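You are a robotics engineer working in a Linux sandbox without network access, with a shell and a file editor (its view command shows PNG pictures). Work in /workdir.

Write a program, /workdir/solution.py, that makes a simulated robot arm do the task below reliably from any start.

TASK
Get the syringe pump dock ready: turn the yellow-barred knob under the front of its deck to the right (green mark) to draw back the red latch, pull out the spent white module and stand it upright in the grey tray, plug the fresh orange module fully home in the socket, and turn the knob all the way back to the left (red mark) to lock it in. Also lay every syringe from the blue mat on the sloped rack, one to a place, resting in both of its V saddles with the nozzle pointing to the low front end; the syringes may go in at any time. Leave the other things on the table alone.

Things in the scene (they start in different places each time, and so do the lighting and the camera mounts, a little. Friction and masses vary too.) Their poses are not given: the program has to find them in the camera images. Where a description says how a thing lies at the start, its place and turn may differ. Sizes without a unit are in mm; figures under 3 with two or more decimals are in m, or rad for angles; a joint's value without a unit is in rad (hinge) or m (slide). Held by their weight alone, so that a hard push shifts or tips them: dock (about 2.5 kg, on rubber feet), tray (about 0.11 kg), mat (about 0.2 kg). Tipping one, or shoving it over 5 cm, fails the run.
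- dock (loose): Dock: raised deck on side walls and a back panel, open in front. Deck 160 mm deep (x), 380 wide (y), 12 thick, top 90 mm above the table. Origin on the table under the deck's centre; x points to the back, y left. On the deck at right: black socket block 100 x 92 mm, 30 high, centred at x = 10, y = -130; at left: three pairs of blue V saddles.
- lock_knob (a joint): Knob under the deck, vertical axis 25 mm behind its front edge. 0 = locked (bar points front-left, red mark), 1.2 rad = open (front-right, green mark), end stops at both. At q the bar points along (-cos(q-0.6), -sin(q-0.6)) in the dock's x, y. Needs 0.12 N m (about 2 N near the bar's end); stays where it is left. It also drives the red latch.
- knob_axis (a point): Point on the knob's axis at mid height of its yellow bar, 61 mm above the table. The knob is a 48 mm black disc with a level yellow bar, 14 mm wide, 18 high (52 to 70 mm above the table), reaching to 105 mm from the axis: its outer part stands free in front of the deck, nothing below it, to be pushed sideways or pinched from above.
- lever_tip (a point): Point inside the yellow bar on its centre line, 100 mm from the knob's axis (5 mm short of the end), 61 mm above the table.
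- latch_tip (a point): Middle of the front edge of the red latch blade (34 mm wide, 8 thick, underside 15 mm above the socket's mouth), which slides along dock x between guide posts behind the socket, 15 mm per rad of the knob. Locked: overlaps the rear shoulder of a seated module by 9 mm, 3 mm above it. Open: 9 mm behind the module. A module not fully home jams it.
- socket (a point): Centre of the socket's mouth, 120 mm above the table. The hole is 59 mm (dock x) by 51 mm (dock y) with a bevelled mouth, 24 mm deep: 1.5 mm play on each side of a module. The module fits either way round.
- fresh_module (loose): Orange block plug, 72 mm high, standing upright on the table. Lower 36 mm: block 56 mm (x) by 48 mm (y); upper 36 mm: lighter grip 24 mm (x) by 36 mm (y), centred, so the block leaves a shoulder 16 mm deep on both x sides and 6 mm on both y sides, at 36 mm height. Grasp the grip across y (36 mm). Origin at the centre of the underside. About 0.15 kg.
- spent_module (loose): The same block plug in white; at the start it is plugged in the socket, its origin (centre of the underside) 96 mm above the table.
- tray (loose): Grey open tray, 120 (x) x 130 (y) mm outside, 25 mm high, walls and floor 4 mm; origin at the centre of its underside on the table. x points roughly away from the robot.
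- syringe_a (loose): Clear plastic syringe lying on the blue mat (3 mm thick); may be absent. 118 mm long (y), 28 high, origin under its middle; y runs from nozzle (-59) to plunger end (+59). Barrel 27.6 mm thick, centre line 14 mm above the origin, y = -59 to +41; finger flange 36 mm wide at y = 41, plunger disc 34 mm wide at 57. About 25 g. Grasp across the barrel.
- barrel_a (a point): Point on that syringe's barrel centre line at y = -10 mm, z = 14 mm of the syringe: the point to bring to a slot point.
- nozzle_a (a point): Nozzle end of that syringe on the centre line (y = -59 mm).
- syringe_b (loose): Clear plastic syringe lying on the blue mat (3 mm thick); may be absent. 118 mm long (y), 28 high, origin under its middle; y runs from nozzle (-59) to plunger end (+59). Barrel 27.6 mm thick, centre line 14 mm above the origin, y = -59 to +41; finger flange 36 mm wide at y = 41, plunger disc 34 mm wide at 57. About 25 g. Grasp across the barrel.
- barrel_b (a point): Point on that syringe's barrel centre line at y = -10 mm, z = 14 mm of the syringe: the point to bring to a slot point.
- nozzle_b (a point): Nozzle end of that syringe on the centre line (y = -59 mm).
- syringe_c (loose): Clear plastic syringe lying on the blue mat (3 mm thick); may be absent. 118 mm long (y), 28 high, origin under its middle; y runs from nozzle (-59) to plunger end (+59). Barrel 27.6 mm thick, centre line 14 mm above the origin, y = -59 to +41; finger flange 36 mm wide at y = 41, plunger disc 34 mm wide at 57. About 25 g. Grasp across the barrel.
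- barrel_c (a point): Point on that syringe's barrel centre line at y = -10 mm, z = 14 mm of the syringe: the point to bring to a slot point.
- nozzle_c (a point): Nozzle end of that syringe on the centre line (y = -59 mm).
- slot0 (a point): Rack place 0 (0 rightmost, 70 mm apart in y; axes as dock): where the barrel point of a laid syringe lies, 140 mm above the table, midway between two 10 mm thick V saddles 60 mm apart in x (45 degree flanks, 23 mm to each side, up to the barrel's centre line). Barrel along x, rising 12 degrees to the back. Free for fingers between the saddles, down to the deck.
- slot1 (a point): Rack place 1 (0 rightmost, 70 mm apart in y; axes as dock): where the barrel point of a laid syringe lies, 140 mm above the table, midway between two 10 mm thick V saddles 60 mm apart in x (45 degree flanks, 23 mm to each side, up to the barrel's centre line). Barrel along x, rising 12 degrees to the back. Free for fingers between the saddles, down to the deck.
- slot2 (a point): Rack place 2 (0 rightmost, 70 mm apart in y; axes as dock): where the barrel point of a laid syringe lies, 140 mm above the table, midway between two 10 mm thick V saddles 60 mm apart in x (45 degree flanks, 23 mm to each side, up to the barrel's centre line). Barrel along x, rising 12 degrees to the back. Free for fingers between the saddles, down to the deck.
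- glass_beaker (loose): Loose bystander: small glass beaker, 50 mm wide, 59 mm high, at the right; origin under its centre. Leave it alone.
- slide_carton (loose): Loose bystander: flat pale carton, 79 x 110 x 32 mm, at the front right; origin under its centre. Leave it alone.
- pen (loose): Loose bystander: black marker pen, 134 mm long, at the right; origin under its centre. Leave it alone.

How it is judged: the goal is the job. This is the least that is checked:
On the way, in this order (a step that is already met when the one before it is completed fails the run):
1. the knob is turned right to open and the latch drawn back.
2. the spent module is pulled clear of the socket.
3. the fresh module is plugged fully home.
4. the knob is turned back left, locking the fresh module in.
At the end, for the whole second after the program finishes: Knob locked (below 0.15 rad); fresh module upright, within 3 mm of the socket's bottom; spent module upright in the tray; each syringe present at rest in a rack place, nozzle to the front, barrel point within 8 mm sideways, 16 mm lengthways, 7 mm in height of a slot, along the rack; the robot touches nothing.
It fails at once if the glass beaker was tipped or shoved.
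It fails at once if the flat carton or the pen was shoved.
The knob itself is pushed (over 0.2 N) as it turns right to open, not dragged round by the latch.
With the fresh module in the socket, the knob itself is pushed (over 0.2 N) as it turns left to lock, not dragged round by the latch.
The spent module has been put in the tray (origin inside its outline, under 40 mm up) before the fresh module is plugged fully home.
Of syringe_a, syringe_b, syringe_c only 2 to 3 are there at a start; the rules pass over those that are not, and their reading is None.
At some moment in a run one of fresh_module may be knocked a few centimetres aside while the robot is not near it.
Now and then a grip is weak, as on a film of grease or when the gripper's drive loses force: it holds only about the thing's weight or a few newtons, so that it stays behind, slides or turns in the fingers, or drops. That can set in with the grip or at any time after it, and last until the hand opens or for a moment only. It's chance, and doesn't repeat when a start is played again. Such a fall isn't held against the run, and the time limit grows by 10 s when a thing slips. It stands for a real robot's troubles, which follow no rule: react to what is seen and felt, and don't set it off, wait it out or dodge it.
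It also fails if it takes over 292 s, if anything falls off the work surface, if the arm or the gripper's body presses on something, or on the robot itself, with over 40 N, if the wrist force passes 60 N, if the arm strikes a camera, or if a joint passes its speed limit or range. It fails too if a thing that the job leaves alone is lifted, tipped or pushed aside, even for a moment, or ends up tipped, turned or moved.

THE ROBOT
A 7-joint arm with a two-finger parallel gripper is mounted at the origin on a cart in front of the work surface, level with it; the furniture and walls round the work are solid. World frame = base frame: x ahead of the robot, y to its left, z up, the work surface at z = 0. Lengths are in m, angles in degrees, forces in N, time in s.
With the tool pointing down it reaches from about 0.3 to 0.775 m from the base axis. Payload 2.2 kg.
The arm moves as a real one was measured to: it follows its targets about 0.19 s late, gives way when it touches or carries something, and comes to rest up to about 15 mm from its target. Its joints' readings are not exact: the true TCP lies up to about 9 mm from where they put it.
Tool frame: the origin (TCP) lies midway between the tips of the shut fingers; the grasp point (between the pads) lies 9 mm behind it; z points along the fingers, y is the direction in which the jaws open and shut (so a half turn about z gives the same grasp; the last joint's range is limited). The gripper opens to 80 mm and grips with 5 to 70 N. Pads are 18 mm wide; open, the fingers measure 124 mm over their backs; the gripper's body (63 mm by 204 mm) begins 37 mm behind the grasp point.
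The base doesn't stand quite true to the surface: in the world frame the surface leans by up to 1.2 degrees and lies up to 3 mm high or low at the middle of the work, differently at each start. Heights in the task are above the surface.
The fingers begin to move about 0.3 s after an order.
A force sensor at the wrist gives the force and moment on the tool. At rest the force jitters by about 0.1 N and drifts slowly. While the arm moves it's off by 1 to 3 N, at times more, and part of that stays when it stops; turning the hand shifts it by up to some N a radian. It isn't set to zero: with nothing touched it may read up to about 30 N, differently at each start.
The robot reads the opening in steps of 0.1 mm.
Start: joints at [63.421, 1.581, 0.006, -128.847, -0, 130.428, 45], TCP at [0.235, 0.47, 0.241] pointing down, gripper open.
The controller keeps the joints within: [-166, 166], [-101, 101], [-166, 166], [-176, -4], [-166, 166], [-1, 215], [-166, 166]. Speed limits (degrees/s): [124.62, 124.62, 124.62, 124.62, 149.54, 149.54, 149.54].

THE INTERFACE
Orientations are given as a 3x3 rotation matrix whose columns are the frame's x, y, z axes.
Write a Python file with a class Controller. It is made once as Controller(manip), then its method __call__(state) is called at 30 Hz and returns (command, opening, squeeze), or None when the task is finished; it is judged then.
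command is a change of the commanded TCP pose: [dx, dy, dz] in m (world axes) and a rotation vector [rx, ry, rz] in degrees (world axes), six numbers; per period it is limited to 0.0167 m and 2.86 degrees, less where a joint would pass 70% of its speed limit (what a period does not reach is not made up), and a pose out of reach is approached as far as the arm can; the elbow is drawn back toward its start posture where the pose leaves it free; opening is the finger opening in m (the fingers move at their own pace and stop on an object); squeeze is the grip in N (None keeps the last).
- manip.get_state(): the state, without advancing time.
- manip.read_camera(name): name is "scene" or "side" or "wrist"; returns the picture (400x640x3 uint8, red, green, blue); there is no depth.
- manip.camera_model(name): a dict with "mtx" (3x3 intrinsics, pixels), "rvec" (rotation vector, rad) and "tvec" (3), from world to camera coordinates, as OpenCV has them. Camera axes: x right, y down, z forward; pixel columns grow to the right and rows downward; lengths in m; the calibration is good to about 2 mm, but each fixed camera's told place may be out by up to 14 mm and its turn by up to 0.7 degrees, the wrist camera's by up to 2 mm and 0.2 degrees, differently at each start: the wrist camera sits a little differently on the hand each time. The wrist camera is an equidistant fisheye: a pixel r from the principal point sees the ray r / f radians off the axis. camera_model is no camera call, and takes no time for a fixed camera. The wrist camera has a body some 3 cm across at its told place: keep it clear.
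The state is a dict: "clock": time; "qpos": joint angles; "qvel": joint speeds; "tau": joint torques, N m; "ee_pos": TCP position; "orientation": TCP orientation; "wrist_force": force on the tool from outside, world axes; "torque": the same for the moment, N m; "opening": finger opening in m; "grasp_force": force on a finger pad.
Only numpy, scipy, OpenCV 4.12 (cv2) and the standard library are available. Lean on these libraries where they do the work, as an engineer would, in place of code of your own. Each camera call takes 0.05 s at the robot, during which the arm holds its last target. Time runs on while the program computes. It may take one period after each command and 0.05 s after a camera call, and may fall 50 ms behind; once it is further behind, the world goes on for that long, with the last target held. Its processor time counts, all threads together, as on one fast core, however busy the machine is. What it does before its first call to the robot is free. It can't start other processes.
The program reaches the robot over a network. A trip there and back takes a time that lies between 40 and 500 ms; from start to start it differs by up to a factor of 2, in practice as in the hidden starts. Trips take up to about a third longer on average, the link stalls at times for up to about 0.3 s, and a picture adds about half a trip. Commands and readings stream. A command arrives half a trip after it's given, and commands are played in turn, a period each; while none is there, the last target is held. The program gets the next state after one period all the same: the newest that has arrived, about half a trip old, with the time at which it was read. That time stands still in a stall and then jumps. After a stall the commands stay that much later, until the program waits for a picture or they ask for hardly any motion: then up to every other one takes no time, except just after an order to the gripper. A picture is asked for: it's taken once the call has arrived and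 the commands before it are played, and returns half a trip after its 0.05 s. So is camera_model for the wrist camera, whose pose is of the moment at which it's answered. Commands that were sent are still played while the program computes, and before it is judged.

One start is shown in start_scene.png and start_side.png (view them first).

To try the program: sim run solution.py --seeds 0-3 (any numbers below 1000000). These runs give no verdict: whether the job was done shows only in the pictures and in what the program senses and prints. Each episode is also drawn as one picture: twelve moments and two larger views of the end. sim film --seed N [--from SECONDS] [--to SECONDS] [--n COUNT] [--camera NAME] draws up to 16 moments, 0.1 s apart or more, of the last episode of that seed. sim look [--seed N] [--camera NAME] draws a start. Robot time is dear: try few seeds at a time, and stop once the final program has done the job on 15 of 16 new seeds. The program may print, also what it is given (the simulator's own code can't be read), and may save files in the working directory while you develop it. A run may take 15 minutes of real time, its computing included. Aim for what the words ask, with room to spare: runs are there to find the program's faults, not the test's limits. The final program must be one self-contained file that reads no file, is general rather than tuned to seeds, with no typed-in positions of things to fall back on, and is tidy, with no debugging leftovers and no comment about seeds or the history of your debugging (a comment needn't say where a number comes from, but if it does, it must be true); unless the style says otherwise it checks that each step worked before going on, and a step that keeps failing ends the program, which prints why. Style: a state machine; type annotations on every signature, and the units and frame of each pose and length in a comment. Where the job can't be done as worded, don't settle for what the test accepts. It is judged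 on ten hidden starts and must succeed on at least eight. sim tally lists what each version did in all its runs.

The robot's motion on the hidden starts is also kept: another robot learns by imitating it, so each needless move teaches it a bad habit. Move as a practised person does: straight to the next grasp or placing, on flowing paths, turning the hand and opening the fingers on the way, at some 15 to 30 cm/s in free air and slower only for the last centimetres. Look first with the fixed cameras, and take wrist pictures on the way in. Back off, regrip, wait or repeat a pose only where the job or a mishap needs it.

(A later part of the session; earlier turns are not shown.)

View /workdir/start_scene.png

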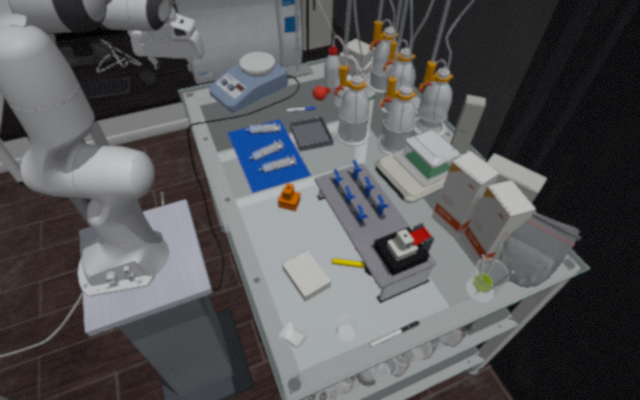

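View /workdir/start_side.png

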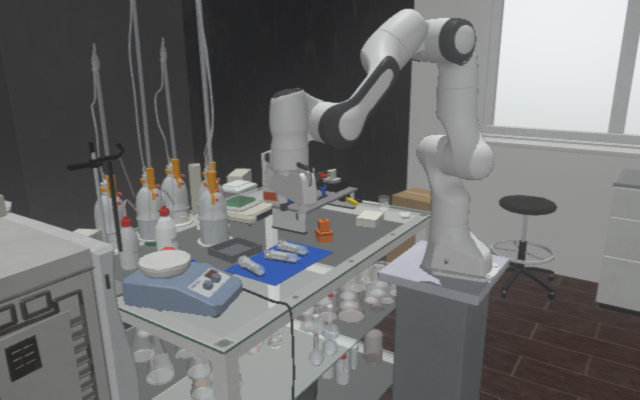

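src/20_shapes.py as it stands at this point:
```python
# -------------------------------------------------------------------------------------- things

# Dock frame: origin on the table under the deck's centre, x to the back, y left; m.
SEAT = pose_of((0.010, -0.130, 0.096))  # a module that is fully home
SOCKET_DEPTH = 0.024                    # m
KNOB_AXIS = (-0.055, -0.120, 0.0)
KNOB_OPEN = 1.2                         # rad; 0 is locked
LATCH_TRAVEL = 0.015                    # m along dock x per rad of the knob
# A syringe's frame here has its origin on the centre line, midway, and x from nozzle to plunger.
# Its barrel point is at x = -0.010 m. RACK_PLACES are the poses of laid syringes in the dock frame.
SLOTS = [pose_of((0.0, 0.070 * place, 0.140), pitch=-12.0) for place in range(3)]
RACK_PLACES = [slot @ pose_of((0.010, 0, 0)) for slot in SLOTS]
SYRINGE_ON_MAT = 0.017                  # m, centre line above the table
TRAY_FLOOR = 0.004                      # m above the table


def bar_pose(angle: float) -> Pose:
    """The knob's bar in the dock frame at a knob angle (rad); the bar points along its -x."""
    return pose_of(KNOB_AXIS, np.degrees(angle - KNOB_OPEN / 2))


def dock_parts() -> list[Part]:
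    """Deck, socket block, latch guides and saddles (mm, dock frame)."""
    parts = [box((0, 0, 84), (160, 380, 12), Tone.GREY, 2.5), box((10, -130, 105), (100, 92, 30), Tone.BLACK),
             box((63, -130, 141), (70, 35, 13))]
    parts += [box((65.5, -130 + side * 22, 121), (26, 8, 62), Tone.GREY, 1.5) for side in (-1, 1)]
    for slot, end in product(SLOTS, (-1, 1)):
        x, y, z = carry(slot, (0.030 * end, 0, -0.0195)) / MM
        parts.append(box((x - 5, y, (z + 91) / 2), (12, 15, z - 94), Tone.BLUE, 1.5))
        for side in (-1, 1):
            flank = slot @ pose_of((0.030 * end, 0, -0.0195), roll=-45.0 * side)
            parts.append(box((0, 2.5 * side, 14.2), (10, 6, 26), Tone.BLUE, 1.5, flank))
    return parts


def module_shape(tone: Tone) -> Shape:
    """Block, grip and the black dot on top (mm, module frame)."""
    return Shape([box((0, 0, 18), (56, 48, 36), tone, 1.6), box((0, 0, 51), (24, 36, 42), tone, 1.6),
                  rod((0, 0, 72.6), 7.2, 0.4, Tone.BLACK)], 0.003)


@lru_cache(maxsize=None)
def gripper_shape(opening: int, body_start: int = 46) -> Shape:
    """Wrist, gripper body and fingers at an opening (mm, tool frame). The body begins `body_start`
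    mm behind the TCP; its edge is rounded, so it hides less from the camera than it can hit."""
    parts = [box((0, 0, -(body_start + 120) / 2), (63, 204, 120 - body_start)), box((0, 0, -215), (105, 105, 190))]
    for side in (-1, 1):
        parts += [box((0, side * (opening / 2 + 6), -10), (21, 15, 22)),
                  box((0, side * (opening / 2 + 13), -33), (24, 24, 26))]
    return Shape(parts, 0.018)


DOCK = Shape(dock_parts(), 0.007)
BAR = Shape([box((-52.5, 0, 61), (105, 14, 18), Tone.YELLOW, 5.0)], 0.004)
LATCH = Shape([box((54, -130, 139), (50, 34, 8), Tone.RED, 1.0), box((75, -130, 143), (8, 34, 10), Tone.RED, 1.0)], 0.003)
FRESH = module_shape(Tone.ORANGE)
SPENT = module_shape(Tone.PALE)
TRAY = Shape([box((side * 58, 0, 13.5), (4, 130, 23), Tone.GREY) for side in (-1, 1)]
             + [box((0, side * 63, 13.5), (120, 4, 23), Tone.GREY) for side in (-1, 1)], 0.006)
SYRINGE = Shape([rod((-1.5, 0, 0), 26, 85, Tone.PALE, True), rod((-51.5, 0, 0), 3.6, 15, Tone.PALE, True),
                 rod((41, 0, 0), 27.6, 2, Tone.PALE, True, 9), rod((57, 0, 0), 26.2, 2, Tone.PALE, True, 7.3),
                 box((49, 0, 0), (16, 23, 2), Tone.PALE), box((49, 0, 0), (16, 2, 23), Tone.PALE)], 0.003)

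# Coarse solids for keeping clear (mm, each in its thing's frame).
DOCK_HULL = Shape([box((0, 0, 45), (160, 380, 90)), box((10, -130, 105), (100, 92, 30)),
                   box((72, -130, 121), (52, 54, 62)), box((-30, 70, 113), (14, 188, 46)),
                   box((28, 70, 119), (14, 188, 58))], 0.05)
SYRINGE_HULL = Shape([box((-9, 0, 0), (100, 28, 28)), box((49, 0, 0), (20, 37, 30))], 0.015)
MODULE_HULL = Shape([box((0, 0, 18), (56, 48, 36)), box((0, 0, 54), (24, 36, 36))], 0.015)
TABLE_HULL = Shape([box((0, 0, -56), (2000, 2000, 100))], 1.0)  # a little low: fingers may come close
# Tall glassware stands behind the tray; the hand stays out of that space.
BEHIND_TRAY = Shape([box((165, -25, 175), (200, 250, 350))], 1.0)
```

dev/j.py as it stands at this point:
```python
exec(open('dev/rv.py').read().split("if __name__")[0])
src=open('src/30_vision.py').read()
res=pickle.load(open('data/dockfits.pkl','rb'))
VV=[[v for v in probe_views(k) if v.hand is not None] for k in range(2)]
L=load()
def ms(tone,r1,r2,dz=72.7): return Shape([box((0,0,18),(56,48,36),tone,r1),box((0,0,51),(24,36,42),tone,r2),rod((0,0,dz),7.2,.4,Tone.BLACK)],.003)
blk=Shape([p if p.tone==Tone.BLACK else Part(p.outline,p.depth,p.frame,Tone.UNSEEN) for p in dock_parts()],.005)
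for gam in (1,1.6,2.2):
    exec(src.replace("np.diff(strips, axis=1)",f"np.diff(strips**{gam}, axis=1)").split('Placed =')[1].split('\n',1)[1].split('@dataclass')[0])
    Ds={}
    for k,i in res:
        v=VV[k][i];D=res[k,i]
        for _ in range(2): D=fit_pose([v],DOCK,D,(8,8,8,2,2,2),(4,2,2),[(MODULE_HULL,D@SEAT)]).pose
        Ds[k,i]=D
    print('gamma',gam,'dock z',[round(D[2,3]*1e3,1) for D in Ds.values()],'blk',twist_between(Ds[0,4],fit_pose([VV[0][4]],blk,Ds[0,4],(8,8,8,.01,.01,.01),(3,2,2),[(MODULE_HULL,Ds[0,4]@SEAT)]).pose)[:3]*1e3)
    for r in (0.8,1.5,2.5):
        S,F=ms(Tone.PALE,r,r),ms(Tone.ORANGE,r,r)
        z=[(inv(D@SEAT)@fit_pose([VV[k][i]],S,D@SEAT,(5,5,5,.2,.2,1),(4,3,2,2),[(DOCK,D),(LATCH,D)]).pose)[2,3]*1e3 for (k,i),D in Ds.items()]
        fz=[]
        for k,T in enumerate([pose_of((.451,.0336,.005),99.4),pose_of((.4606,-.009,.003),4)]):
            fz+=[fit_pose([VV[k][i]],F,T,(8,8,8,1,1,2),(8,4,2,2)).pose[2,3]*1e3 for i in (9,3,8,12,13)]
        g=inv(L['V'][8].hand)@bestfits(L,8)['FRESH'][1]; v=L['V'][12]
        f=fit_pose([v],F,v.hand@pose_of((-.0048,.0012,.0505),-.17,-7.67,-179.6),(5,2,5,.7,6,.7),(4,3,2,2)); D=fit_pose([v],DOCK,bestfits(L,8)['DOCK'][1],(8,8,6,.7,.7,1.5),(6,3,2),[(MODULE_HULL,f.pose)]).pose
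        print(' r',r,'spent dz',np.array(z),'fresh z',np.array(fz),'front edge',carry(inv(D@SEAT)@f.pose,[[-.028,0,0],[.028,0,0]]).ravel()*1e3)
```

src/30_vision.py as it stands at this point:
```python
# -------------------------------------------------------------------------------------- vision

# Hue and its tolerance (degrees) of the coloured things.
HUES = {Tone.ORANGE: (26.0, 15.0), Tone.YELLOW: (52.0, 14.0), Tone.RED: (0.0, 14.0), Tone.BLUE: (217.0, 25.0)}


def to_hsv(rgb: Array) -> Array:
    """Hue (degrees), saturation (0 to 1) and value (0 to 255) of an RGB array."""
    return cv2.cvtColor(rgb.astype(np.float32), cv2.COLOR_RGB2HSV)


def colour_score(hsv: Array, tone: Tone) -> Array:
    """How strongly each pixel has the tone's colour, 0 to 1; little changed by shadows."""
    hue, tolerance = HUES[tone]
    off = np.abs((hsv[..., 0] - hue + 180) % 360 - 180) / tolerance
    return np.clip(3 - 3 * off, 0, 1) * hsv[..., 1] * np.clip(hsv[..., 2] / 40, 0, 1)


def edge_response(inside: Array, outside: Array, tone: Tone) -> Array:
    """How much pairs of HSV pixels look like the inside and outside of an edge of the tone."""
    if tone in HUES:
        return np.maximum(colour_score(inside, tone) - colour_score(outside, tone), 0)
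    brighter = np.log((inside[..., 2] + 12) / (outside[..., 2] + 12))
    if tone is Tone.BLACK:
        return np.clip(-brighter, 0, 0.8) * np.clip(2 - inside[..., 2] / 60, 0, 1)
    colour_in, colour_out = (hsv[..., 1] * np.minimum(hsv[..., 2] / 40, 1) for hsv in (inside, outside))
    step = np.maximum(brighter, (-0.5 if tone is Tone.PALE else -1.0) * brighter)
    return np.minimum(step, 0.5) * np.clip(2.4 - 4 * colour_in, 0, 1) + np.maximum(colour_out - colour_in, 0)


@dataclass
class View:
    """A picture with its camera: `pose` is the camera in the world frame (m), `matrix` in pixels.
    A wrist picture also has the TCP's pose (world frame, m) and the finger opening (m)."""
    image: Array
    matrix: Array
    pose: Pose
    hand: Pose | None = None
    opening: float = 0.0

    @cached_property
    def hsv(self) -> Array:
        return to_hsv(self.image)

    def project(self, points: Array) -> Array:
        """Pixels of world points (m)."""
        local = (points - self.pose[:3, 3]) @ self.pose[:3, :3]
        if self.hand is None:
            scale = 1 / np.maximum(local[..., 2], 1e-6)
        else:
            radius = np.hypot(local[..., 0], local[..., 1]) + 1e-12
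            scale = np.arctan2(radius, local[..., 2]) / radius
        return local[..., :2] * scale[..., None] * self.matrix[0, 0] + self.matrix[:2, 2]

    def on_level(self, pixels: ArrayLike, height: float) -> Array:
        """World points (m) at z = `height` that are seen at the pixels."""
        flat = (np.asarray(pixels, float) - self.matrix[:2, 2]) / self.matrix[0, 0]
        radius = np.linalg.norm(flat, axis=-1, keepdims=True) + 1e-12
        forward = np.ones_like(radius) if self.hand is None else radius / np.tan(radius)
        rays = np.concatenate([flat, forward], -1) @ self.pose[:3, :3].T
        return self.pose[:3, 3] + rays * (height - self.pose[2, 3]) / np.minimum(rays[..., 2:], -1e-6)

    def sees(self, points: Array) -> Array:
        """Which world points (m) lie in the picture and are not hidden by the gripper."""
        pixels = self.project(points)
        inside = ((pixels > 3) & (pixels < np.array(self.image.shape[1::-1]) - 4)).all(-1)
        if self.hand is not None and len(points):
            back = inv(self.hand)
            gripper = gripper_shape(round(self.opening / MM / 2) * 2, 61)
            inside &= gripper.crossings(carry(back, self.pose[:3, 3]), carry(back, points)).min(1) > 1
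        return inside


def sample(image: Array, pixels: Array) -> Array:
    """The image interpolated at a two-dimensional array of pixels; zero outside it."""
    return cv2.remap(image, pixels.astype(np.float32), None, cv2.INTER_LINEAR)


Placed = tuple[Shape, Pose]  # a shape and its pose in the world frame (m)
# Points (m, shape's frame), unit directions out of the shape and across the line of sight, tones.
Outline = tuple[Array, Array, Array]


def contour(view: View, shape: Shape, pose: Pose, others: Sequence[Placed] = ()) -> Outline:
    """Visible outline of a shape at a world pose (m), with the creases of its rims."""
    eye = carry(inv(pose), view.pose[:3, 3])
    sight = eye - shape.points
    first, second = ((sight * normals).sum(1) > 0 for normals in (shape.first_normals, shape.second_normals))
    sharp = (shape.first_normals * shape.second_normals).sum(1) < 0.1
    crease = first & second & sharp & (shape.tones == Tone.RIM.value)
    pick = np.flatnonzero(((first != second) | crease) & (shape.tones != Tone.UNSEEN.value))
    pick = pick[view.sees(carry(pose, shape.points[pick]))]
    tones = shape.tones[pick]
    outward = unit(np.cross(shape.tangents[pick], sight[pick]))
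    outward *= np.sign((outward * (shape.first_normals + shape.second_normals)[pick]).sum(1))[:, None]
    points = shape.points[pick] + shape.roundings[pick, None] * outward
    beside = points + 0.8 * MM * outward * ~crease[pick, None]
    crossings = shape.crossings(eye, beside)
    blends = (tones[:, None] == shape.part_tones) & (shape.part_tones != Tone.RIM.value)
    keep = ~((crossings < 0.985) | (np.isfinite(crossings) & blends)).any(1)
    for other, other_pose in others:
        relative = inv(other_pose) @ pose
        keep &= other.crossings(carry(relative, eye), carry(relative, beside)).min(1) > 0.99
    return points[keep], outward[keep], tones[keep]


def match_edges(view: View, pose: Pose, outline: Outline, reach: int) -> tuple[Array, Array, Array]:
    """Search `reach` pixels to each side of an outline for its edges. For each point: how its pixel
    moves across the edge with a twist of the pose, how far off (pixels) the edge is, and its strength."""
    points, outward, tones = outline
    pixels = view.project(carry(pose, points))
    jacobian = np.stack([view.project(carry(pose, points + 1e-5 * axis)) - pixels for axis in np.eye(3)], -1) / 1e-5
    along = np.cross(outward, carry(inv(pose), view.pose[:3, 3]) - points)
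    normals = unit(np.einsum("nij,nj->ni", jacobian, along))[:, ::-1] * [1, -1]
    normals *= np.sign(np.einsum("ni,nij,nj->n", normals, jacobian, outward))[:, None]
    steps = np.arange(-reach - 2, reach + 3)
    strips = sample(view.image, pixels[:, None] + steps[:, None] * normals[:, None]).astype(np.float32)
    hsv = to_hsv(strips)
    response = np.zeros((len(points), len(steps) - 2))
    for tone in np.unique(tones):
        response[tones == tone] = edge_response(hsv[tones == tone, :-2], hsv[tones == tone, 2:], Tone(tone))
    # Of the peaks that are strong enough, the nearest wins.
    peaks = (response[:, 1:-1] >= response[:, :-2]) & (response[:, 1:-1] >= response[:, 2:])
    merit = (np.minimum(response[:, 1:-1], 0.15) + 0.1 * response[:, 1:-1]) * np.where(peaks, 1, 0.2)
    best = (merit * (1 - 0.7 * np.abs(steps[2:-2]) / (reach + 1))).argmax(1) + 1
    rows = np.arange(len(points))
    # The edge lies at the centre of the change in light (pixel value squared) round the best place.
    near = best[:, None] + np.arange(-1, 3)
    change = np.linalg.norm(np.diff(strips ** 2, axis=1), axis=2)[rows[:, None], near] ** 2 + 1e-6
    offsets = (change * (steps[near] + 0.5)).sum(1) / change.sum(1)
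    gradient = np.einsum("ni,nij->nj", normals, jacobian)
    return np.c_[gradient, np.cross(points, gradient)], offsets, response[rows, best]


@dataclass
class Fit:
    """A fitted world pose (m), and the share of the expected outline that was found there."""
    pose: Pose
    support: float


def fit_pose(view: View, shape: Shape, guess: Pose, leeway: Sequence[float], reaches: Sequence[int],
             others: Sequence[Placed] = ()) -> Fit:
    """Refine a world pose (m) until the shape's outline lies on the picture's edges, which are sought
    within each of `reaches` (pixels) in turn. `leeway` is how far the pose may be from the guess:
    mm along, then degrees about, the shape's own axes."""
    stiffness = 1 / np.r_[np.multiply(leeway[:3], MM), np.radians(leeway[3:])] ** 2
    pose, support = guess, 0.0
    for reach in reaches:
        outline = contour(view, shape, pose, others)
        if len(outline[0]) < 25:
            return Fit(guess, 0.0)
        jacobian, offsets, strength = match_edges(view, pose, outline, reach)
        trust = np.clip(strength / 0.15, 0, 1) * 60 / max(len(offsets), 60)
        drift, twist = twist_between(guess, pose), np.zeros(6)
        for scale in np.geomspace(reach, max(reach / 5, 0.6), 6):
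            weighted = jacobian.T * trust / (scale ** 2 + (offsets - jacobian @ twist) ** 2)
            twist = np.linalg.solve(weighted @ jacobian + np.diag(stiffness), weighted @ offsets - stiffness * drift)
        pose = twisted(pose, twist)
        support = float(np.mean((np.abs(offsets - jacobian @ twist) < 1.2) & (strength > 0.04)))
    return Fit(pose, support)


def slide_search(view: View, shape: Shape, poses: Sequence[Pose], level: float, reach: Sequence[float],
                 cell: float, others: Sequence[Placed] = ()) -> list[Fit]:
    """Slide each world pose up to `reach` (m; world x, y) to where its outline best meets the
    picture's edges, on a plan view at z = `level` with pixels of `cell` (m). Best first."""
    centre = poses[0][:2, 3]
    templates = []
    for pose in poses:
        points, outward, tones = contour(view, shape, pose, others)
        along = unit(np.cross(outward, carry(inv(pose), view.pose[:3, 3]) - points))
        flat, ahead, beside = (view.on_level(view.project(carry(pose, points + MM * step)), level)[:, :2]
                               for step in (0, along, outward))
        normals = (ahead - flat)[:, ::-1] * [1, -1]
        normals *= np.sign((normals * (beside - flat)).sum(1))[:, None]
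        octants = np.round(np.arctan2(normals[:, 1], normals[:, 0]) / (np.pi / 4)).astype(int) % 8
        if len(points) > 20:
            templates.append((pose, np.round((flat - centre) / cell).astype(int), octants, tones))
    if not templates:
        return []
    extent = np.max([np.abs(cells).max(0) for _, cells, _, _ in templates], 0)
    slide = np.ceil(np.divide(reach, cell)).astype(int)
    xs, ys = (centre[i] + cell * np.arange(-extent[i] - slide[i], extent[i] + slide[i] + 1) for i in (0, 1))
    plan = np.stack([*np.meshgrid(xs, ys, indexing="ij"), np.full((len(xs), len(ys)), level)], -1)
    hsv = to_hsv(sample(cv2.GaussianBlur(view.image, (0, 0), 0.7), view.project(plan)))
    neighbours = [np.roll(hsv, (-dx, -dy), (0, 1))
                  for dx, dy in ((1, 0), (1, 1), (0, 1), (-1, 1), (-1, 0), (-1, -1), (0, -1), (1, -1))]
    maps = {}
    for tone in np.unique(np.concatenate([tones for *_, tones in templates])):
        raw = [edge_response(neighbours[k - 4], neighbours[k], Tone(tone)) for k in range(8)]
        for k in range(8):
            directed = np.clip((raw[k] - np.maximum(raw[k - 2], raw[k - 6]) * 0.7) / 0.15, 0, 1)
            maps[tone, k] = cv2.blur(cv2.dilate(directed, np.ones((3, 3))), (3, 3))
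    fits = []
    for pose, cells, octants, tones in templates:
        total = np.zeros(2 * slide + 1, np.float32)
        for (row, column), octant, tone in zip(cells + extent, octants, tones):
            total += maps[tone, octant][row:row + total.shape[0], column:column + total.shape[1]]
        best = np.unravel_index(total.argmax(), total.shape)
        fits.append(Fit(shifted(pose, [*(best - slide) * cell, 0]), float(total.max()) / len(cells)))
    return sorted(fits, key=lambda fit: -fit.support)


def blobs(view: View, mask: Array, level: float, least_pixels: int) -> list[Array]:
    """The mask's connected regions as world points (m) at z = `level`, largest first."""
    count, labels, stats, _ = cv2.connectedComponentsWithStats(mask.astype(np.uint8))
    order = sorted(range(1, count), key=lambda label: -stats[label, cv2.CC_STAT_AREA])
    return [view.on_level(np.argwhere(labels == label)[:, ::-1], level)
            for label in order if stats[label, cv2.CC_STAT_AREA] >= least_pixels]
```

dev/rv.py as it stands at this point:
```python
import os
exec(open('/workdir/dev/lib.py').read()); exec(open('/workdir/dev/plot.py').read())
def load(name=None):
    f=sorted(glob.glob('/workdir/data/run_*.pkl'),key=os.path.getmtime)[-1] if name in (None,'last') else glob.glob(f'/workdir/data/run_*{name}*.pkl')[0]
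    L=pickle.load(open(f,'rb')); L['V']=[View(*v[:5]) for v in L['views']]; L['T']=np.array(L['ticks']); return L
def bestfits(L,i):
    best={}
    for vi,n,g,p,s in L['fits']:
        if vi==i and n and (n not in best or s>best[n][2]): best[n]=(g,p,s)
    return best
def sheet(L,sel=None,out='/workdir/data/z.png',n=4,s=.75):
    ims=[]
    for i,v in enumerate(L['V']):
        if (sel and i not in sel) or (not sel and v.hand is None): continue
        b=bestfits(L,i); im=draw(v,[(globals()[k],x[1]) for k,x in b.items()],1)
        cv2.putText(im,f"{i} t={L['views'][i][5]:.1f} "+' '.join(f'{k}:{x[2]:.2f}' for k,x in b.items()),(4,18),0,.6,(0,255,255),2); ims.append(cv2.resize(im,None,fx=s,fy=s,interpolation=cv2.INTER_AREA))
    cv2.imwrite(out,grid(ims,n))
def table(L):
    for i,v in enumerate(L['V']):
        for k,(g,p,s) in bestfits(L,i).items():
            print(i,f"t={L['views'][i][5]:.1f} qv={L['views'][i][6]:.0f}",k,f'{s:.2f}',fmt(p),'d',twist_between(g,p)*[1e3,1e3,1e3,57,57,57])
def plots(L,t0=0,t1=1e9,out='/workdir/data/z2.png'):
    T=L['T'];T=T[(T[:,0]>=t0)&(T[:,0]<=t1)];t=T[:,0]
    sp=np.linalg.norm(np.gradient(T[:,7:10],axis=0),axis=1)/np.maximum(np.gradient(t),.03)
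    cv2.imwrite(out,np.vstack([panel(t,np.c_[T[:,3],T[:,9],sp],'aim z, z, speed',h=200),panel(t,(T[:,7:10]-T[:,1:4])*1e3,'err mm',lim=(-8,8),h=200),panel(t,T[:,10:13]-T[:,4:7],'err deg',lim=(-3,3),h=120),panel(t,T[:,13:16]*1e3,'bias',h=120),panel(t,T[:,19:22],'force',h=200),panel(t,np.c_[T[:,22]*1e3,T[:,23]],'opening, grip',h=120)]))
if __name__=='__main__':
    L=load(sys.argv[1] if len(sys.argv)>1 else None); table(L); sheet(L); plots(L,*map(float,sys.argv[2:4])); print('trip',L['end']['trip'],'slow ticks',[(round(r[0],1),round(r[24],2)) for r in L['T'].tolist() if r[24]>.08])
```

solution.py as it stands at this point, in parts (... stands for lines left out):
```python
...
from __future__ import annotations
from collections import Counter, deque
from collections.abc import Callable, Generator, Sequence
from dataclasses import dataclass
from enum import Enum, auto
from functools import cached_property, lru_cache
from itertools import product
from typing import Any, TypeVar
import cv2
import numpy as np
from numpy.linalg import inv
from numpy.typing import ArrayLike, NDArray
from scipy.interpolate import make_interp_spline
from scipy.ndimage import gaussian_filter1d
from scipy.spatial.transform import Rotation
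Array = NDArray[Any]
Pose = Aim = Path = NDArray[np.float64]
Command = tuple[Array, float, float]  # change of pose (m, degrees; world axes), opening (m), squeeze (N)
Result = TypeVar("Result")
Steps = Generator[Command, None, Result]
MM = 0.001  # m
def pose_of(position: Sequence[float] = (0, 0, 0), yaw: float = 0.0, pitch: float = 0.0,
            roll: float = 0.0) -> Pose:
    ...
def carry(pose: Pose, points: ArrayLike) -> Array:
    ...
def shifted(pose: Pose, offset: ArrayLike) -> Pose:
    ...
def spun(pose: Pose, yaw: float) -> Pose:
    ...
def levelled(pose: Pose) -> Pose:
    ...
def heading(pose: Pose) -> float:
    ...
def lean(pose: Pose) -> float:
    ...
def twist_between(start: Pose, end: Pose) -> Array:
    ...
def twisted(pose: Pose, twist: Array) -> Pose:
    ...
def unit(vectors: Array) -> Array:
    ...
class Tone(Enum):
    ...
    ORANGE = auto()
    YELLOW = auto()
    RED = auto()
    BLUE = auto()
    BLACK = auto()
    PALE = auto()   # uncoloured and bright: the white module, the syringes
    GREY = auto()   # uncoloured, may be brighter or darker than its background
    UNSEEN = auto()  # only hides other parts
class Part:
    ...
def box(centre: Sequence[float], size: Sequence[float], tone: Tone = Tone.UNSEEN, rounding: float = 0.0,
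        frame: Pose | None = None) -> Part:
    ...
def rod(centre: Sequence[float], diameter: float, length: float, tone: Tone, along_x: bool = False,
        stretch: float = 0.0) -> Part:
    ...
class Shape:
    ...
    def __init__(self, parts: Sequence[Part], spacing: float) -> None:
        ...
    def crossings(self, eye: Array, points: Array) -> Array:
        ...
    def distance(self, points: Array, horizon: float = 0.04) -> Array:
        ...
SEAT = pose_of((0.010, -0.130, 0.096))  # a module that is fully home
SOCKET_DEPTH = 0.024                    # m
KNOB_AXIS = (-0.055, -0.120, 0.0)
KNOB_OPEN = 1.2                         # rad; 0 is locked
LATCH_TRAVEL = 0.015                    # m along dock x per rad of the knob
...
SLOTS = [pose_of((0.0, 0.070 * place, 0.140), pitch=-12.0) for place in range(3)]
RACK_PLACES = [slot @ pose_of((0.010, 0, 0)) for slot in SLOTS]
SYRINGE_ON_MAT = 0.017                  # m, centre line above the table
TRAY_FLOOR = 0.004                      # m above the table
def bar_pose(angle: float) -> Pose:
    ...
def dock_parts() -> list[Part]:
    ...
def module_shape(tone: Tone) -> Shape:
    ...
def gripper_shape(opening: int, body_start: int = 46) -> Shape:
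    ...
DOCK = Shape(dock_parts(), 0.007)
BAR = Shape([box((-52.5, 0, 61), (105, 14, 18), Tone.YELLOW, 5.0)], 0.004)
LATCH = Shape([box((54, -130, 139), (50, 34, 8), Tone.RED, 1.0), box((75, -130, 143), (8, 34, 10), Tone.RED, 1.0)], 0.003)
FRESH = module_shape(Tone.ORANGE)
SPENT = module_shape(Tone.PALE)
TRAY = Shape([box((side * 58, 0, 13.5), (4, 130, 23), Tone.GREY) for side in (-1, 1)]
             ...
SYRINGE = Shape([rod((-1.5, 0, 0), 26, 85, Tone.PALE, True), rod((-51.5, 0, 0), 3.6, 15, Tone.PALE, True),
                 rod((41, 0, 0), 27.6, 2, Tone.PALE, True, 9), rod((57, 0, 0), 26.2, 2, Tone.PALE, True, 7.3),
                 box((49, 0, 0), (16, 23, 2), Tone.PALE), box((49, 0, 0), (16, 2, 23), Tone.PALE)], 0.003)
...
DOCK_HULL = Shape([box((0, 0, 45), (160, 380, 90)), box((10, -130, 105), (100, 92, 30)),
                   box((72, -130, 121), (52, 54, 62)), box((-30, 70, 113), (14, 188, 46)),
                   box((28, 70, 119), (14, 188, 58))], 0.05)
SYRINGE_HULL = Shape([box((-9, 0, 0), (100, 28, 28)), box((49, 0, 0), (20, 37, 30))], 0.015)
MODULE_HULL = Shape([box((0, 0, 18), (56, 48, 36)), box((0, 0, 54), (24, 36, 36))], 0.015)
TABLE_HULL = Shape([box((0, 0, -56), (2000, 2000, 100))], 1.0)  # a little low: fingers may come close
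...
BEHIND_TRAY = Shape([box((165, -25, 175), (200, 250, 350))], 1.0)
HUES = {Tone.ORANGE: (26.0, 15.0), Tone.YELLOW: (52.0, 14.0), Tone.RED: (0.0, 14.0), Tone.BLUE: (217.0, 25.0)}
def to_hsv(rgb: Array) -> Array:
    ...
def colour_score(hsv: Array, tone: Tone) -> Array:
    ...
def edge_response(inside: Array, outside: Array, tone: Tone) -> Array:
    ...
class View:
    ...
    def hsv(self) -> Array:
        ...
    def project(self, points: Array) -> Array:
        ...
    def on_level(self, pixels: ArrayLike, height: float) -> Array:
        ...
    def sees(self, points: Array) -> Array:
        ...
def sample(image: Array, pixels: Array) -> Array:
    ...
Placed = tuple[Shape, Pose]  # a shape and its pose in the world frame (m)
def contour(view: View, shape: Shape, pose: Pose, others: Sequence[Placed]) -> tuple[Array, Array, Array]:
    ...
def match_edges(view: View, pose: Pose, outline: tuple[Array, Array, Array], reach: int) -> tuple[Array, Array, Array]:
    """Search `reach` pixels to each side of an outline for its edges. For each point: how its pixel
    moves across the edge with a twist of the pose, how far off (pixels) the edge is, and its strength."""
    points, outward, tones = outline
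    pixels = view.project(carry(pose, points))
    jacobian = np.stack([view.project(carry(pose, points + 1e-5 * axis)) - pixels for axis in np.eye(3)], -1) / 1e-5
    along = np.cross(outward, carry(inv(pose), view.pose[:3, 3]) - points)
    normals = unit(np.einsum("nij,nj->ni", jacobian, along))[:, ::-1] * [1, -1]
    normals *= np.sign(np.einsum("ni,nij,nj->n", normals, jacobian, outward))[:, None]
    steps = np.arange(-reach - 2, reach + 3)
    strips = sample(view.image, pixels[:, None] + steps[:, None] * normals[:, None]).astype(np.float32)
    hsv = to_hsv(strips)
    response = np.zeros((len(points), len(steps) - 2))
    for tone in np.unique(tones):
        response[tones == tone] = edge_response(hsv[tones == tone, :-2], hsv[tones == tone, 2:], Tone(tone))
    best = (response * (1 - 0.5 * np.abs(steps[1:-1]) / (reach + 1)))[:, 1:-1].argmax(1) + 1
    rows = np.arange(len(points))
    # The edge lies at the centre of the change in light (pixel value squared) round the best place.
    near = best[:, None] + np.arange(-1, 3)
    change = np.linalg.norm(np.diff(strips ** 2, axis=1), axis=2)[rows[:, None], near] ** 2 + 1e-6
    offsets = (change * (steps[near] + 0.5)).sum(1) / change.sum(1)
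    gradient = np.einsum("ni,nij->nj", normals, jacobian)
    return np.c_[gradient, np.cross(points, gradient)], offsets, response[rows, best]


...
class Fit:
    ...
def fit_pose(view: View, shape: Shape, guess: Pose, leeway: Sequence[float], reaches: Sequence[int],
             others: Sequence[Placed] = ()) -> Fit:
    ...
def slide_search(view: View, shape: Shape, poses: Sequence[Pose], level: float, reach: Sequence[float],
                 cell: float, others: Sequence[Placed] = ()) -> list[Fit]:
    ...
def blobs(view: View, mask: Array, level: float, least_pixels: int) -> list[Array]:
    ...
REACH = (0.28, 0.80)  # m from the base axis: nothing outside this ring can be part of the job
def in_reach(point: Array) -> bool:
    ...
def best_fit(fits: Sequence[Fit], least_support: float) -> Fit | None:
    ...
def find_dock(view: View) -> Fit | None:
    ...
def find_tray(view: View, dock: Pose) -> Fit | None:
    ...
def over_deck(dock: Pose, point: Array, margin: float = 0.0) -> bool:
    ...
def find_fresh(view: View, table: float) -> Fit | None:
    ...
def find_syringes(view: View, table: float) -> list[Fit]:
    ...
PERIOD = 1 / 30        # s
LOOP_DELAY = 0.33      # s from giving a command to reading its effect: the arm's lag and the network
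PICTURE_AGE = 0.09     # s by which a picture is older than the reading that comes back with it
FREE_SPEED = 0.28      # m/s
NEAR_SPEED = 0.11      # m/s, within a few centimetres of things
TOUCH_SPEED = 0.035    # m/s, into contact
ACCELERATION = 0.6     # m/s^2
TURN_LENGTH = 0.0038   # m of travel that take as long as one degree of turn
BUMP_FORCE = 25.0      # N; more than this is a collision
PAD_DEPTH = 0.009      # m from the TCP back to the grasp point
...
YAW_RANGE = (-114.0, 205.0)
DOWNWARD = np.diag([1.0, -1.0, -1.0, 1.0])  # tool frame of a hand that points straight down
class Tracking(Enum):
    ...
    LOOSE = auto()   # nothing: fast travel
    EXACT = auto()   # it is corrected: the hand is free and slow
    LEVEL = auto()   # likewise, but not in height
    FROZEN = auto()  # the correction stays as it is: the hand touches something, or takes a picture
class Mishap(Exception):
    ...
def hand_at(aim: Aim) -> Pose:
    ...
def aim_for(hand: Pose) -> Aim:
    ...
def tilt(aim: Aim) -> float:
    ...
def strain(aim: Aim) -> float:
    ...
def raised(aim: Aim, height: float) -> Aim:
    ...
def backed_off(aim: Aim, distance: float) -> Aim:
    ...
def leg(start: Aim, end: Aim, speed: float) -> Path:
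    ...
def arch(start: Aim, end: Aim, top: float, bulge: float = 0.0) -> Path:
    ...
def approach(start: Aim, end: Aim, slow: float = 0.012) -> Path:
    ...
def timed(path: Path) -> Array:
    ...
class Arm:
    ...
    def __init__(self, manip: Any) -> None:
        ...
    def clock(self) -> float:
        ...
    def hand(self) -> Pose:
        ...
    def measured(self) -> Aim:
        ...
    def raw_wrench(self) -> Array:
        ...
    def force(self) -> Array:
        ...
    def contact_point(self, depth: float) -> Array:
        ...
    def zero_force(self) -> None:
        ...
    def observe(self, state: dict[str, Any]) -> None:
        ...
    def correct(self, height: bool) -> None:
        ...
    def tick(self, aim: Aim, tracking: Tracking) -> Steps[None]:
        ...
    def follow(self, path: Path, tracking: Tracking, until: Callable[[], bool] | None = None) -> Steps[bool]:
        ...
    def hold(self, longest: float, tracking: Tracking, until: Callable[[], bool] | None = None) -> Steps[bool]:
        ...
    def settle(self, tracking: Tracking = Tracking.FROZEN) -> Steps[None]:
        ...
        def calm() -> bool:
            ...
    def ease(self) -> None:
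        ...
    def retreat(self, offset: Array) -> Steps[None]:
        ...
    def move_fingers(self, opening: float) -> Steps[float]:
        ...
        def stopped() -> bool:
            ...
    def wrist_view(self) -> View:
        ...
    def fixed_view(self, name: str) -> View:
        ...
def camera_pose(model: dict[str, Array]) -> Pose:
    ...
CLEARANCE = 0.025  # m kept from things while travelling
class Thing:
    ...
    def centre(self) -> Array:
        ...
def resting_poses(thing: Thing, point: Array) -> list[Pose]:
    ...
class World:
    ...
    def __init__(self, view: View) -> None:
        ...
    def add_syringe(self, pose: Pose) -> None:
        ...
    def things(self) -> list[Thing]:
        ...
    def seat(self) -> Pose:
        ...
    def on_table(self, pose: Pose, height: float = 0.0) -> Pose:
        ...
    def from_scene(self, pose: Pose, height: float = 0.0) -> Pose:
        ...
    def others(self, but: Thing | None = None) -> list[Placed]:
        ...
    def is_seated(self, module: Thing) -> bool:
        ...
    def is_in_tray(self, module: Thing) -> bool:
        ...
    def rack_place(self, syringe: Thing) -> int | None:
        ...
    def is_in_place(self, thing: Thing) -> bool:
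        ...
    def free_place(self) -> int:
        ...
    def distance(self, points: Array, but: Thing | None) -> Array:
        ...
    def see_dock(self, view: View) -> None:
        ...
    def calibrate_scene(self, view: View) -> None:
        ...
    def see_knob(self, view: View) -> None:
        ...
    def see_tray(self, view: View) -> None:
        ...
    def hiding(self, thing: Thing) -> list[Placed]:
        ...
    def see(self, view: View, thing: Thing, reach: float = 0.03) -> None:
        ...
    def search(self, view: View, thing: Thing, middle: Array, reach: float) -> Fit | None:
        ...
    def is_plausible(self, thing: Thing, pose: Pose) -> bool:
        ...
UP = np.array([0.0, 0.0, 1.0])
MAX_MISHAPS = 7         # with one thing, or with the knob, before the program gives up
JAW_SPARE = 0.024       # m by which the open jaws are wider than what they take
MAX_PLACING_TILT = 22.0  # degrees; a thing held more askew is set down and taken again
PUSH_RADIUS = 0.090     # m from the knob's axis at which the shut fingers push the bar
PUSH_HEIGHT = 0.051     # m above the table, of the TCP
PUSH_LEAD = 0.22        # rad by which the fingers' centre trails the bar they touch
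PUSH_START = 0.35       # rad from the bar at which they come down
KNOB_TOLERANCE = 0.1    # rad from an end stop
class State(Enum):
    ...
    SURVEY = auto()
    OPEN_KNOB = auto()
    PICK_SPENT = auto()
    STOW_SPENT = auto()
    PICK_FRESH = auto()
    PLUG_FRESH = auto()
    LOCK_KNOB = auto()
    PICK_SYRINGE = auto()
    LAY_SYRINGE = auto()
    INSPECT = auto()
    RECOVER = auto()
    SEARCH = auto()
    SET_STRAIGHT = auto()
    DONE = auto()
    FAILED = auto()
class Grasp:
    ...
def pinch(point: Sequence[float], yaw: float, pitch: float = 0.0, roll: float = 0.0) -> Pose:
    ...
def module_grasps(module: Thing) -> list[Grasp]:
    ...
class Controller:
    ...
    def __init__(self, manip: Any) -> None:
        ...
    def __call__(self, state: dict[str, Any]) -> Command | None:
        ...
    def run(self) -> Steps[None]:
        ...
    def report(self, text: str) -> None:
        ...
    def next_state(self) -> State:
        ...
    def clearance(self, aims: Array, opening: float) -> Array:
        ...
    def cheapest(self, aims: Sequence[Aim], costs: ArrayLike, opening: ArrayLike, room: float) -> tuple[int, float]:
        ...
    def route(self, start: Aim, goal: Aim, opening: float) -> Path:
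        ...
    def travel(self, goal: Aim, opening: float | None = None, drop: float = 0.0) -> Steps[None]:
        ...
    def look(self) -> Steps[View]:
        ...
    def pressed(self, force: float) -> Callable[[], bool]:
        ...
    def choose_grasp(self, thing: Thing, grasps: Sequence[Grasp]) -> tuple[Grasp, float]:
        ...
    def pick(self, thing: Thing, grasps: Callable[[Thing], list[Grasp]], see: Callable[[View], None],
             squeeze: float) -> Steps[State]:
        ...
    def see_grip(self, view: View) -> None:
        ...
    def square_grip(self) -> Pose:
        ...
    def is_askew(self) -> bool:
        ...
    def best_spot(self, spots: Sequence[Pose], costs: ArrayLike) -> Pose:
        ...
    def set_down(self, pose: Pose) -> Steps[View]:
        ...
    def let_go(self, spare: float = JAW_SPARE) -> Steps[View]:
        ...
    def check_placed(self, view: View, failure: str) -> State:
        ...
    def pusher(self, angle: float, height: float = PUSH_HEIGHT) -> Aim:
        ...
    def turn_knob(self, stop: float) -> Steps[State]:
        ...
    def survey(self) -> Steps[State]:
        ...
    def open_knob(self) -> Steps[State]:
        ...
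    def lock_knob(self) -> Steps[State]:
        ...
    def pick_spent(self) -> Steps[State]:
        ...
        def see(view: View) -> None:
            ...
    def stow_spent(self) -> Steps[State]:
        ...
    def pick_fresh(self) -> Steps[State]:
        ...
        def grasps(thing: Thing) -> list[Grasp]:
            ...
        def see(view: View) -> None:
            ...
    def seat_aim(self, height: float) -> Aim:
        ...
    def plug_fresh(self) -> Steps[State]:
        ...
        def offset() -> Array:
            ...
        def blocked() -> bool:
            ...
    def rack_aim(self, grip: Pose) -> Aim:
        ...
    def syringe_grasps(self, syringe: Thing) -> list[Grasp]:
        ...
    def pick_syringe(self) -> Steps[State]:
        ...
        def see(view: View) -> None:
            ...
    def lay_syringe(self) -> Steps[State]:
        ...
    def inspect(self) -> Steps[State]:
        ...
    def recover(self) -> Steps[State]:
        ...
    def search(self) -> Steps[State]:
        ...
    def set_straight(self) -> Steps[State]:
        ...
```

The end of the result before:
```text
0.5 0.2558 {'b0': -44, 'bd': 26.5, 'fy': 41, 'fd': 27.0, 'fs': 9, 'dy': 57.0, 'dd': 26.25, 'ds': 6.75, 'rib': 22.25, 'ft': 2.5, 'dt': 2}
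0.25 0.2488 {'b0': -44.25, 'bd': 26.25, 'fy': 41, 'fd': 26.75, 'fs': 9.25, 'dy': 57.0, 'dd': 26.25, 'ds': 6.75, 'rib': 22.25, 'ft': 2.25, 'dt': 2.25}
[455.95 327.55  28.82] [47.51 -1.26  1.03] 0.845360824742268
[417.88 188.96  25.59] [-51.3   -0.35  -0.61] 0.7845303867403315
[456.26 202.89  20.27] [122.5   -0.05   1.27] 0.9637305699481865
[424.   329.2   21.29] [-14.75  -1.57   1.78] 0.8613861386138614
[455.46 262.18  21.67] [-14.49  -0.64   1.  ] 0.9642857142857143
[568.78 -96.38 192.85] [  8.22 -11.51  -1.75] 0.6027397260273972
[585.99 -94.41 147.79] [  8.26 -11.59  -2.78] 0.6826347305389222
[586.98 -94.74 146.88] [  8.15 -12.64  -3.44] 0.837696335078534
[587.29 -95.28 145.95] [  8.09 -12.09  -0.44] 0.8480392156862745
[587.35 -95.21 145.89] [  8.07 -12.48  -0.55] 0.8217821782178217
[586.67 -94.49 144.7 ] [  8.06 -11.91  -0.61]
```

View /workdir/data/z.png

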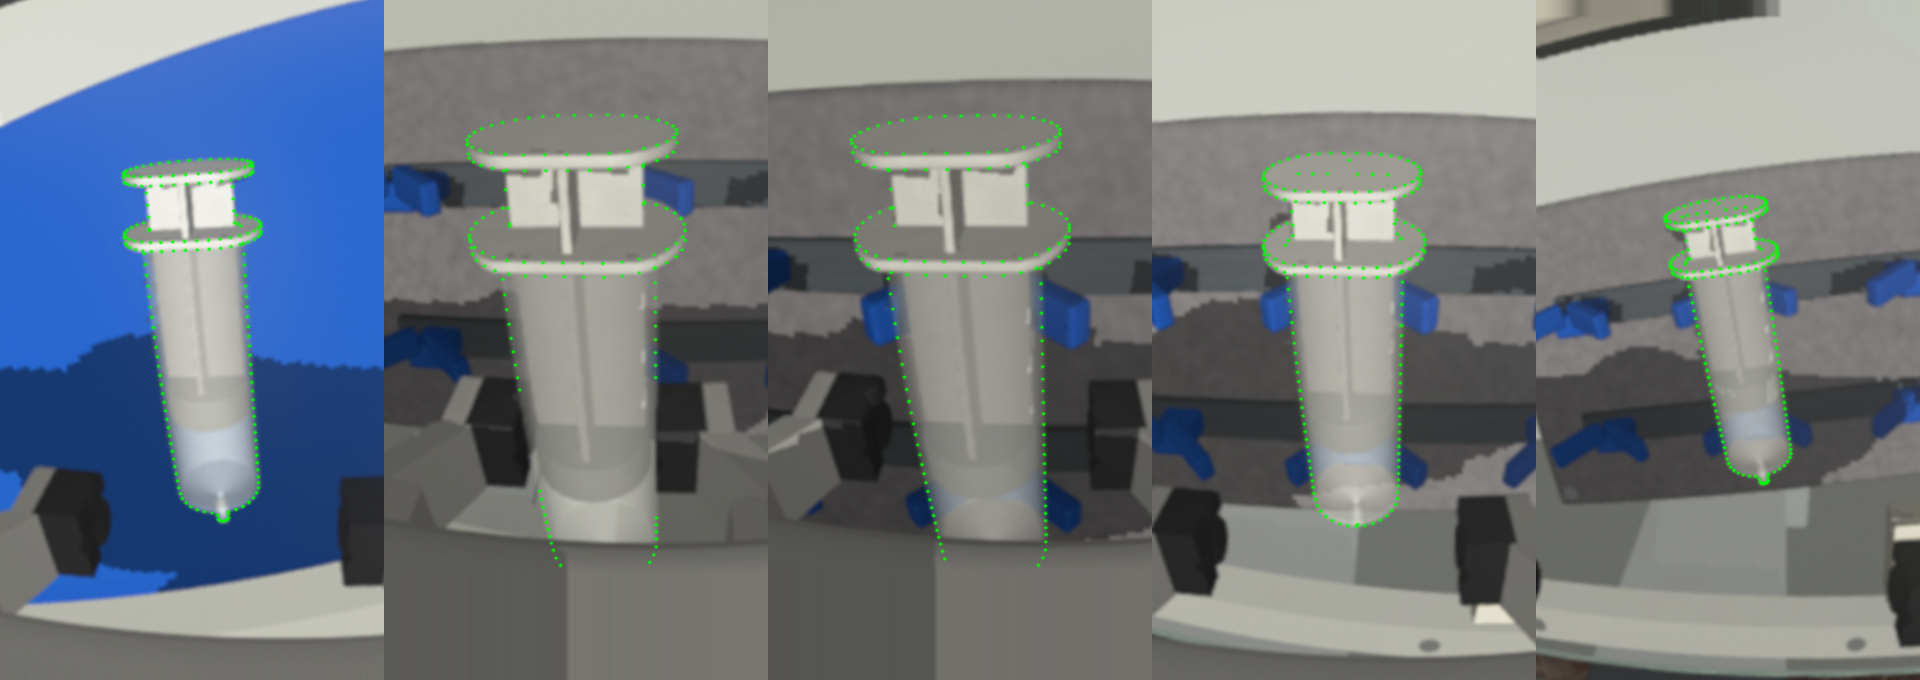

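```bash
cd /workdir; python3 - <<'E'
exec(open('dev/edit.py').read())
sub('src/20_shapes.py',[(("SYRINGE = Shape","# Coarse"),'''SYRINGE = Shape([rod((-2, 0, 0), 26.3, 84, Tone.PALE, True), rod((-51.5, 0, 0), 3.6, 15, Tone.PALE, True),
                 rod((41, 0, 0), 26.8, 2.2, Tone.RIM, True, 9.2), rod((57, 0, 0), 26.2, 2.2, Tone.RIM, True, 6.8),
                 box((49, 0, 0), (13.6, 22.3, 2), Tone.PALE), box((49, 0, 0), (13.6, 2, 22.3), Tone.PALE)], 0.003)

''')])
sub('src/30_vision.py',[("* 2, 61)","* 2, 57)"),
("    keep = ~((crossings < 0.985) |","    in_front = 1 - 1.5 * MM / np.linalg.norm(sight[pick], axis=1, keepdims=True)\n    keep = ~((crossings < in_front) |"),
("        support = float(np.mean((np.abs(offsets - jacobian @ twist) < 1.2) & (strength > 0.04)))","        tolerance = np.maximum(0.5 * MM * np.linalg.norm(jacobian[:, :3], axis=1), 1.1)  # pixels\n        support = float(np.mean((np.abs(offsets - jacobian @ twist) < tolerance) & (strength > 0.04)))"),
])
E
cat > dev/conv.py <<'E'
exec(open('dev/rv.py').read().split("if __name__")[0])
cases=[]
for name,sel in [('216757517',range(9)),('217590320',list(range(14))+[20])]:
    L=load(name)
    for i in sel:
        v=L['V'][i]
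        if v.hand is None: continue
        b=bestfits(L,i)
        for k,(g,p,s) in b.items():
            oth=[]
            if k in('DOCK','TRAY'): oth=[(SYRINGE_HULL if kk=='SYRINGE' else MODULE_HULL,x[1]) for kk,x in b.items() if kk in('SPENT','FRESH','SYRINGE')]
            if k=='SPENT' and 'DOCK' in b: oth=[(DOCK,b['DOCK'][1])]
            if k=='SYRINGE' and i==20: p=bestfits(L,13)['SYRINGE'][1]
            cases.append((name[-2:]+f'/{i}/{k}',v,globals()[k],p,oth))
src=open('src/30_vision.py').read(); me=src[src.index('def match_edges'):src.index('@dataclass\nclass Fit')]
for label,code in [('near',me),('mid',me.replace("np.minimum(response[:, 1:-1], 0.15) + 0.1 * response[:, 1:-1]","np.sqrt(np.maximum(response[:, 1:-1],0))").replace('0.7 * np.abs','0.5 * np.abs')),('old',me.replace("np.minimum(response[:, 1:-1], 0.15) + 0.1 * response[:, 1:-1]","response[:, 1:-1]").replace('0.7 * np.abs','0.5 * np.abs'))]:
    exec(code); out=[]
    for n,v,sh,p,oth in cases:
        rng=np.random.default_rng(0); ref=fit_pose(v,sh,p,(5,5,5,1,2,2),(3,2,2),oth); ok=0; bad=[0]
        for t in range(16):
            g=twisted(ref.pose,rng.normal(size=6)*[.003,.003,.002,.005,.01,.02]*([1,1,1,1,1,.4] if sh is DOCK else 1))
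            f=fit_pose(v,sh,g,(8,8,6,1,2,5),(14,8,4,2,2),oth)
            if np.linalg.norm(f.pose[:3,3]-ref.pose[:3,3])<.0015: ok+=1
            else: bad.append(f.support)
        out.append(f'{n} {ref.support:.2f} {ok} ({max(bad):.2f})')
    print(label,' | '.join(out),'\n')
E
python3 dev/conv.py
```

```text
near 17/1/DOCK 0.74 16 (0.00) | 17/3/DOCK 0.84 16 (0.00) | 17/3/SPENT 0.82 16 (0.00) | 17/4/SPENT 0.83 16 (0.00) | 17/4/TRAY 0.76 13 (0.60) | 17/5/SPENT 0.88 16 (0.00) | 17/7/FRESH 0.94 16 (0.00) | 17/8/FRESH 0.94 16 (0.00) | 17/8/DOCK 0.79 16 (0.00) | 20/1/DOCK 0.79 16 (0.00) | 20/3/DOCK 0.80 16 (0.00) | 20/3/SPENT 0.91 16 (0.00) | 20/4/SPENT 0.80 8 (0.72) | 20/4/TRAY 0.79 16 (0.00) | 20/5/SPENT 0.81 15 (0.54) | 20/7/FRESH 0.91 16 (0.00) | 20/8/FRESH 0.93 16 (0.00) | 20/8/DOCK 0.80 16 (0.00) | 20/9/DOCK 0.70 16 (0.00) | 20/9/FRESH 0.67 16 (0.00) | 20/11/SYRINGE 0.95 9 (0.75) | 20/12/SYRINGE 0.77 4 (0.64) | 20/12/DOCK 0.79 16 (0.00) | 20/13/DOCK 0.84 16 (0.00) | 20/13/SYRINGE 0.79 5 (0.73) | 20/20/DOCK 0.78 16 (0.00) | 20/20/SYRINGE 0.91 14 (0.46) 

mid 17/1/DOCK 0.73 16 (0.00) | 17/3/DOCK 0.84 16 (0.00) | 17/3/SPENT 0.81 16 (0.00) | 17/4/SPENT 0.83 16 (0.00) | 17/4/TRAY 0.78 10 (0.72) | 17/5/SPENT 0.88 16 (0.00) | 17/7/FRESH 0.94 16 (0.00) | 17/8/FRESH 0.94 16 (0.00) | 17/8/DOCK 0.80 16 (0.00) | 20/1/DOCK 0.79 16 (0.00) | 20/3/DOCK 0.79 16 (0.00) | 20/3/SPENT 0.91 16 (0.00) | 20/4/SPENT 0.82 16 (0.00) | 20/4/TRAY 0.80 16 (0.00) | 20/5/SPENT 0.81 16 (0.00) | 20/7/FRESH 0.92 16 (0.00) | 20/8/FRESH 0.90 16 (0.00) | 20/8/DOCK 0.79 16 (0.00) | 20/9/DOCK 0.71 16 (0.00) | 20/9/FRESH 0.71 16 (0.00) | 20/11/SYRINGE 0.95 10 (0.74) | 20/12/SYRINGE 0.74 6 (0.62) | 20/12/DOCK 0.78 16 (0.00) | 20/13/DOCK 0.84 16 (0.00) | 20/13/SYRINGE 0.79 9 (0.62) | 20/20/DOCK 0.78 16 (0.00) | 20/20/SYRINGE 0.92 14 (0.44) 

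old 17/1/DOCK 0.75 16 (0.00) | 17/3/DOCK 0.84 16 (0.00) | 17/3/SPENT 0.81 16 (0.00) | 17/4/SPENT 0.83 16 (0.00) | 17/4/TRAY 0.75 8 (0.73) | 17/5/SPENT 0.87 16 (0.00) | 17/7/FRESH 0.94 16 (0.00) | 17/8/FRESH 0.94 16 (0.00) | 17/8/DOCK 0.78 16 (0.00) | 20/1/DOCK 0.79 16 (0.00) | 20/3/DOCK 0.79 16 (0.00) | 20/3/SPENT 0.91 16 (0.00) | 20/4/SPENT 0.79 15 (0.61) | 20/4/TRAY 0.79 16 (0.00) | 20/5/SPENT 0.80 16 (0.00) | 20/7/FRESH 0.92 16 (0.00) | 20/8/FRESH 0.96 16 (0.00) | 20/8/DOCK 0.79 16 (0.00) | 20/9/DOCK 0.70 16 (0.00) | 20/9/FRESH 0.67 16 (0.00) | 20/11/SYRINGE 0.95 12 (0.74) | 20/12/SYRINGE 0.75 10 (0.46) | 20/12/DOCK 0.77 16 (0.00) | 20/13/DOCK 0.81 16 (0.00) | 20/13/SYRINGE 0.79 9 (0.64) | 20/20/DOCK 0.77 16 (0.00) | 20/20/SYRINGE 0.91 15 (0.45)
```

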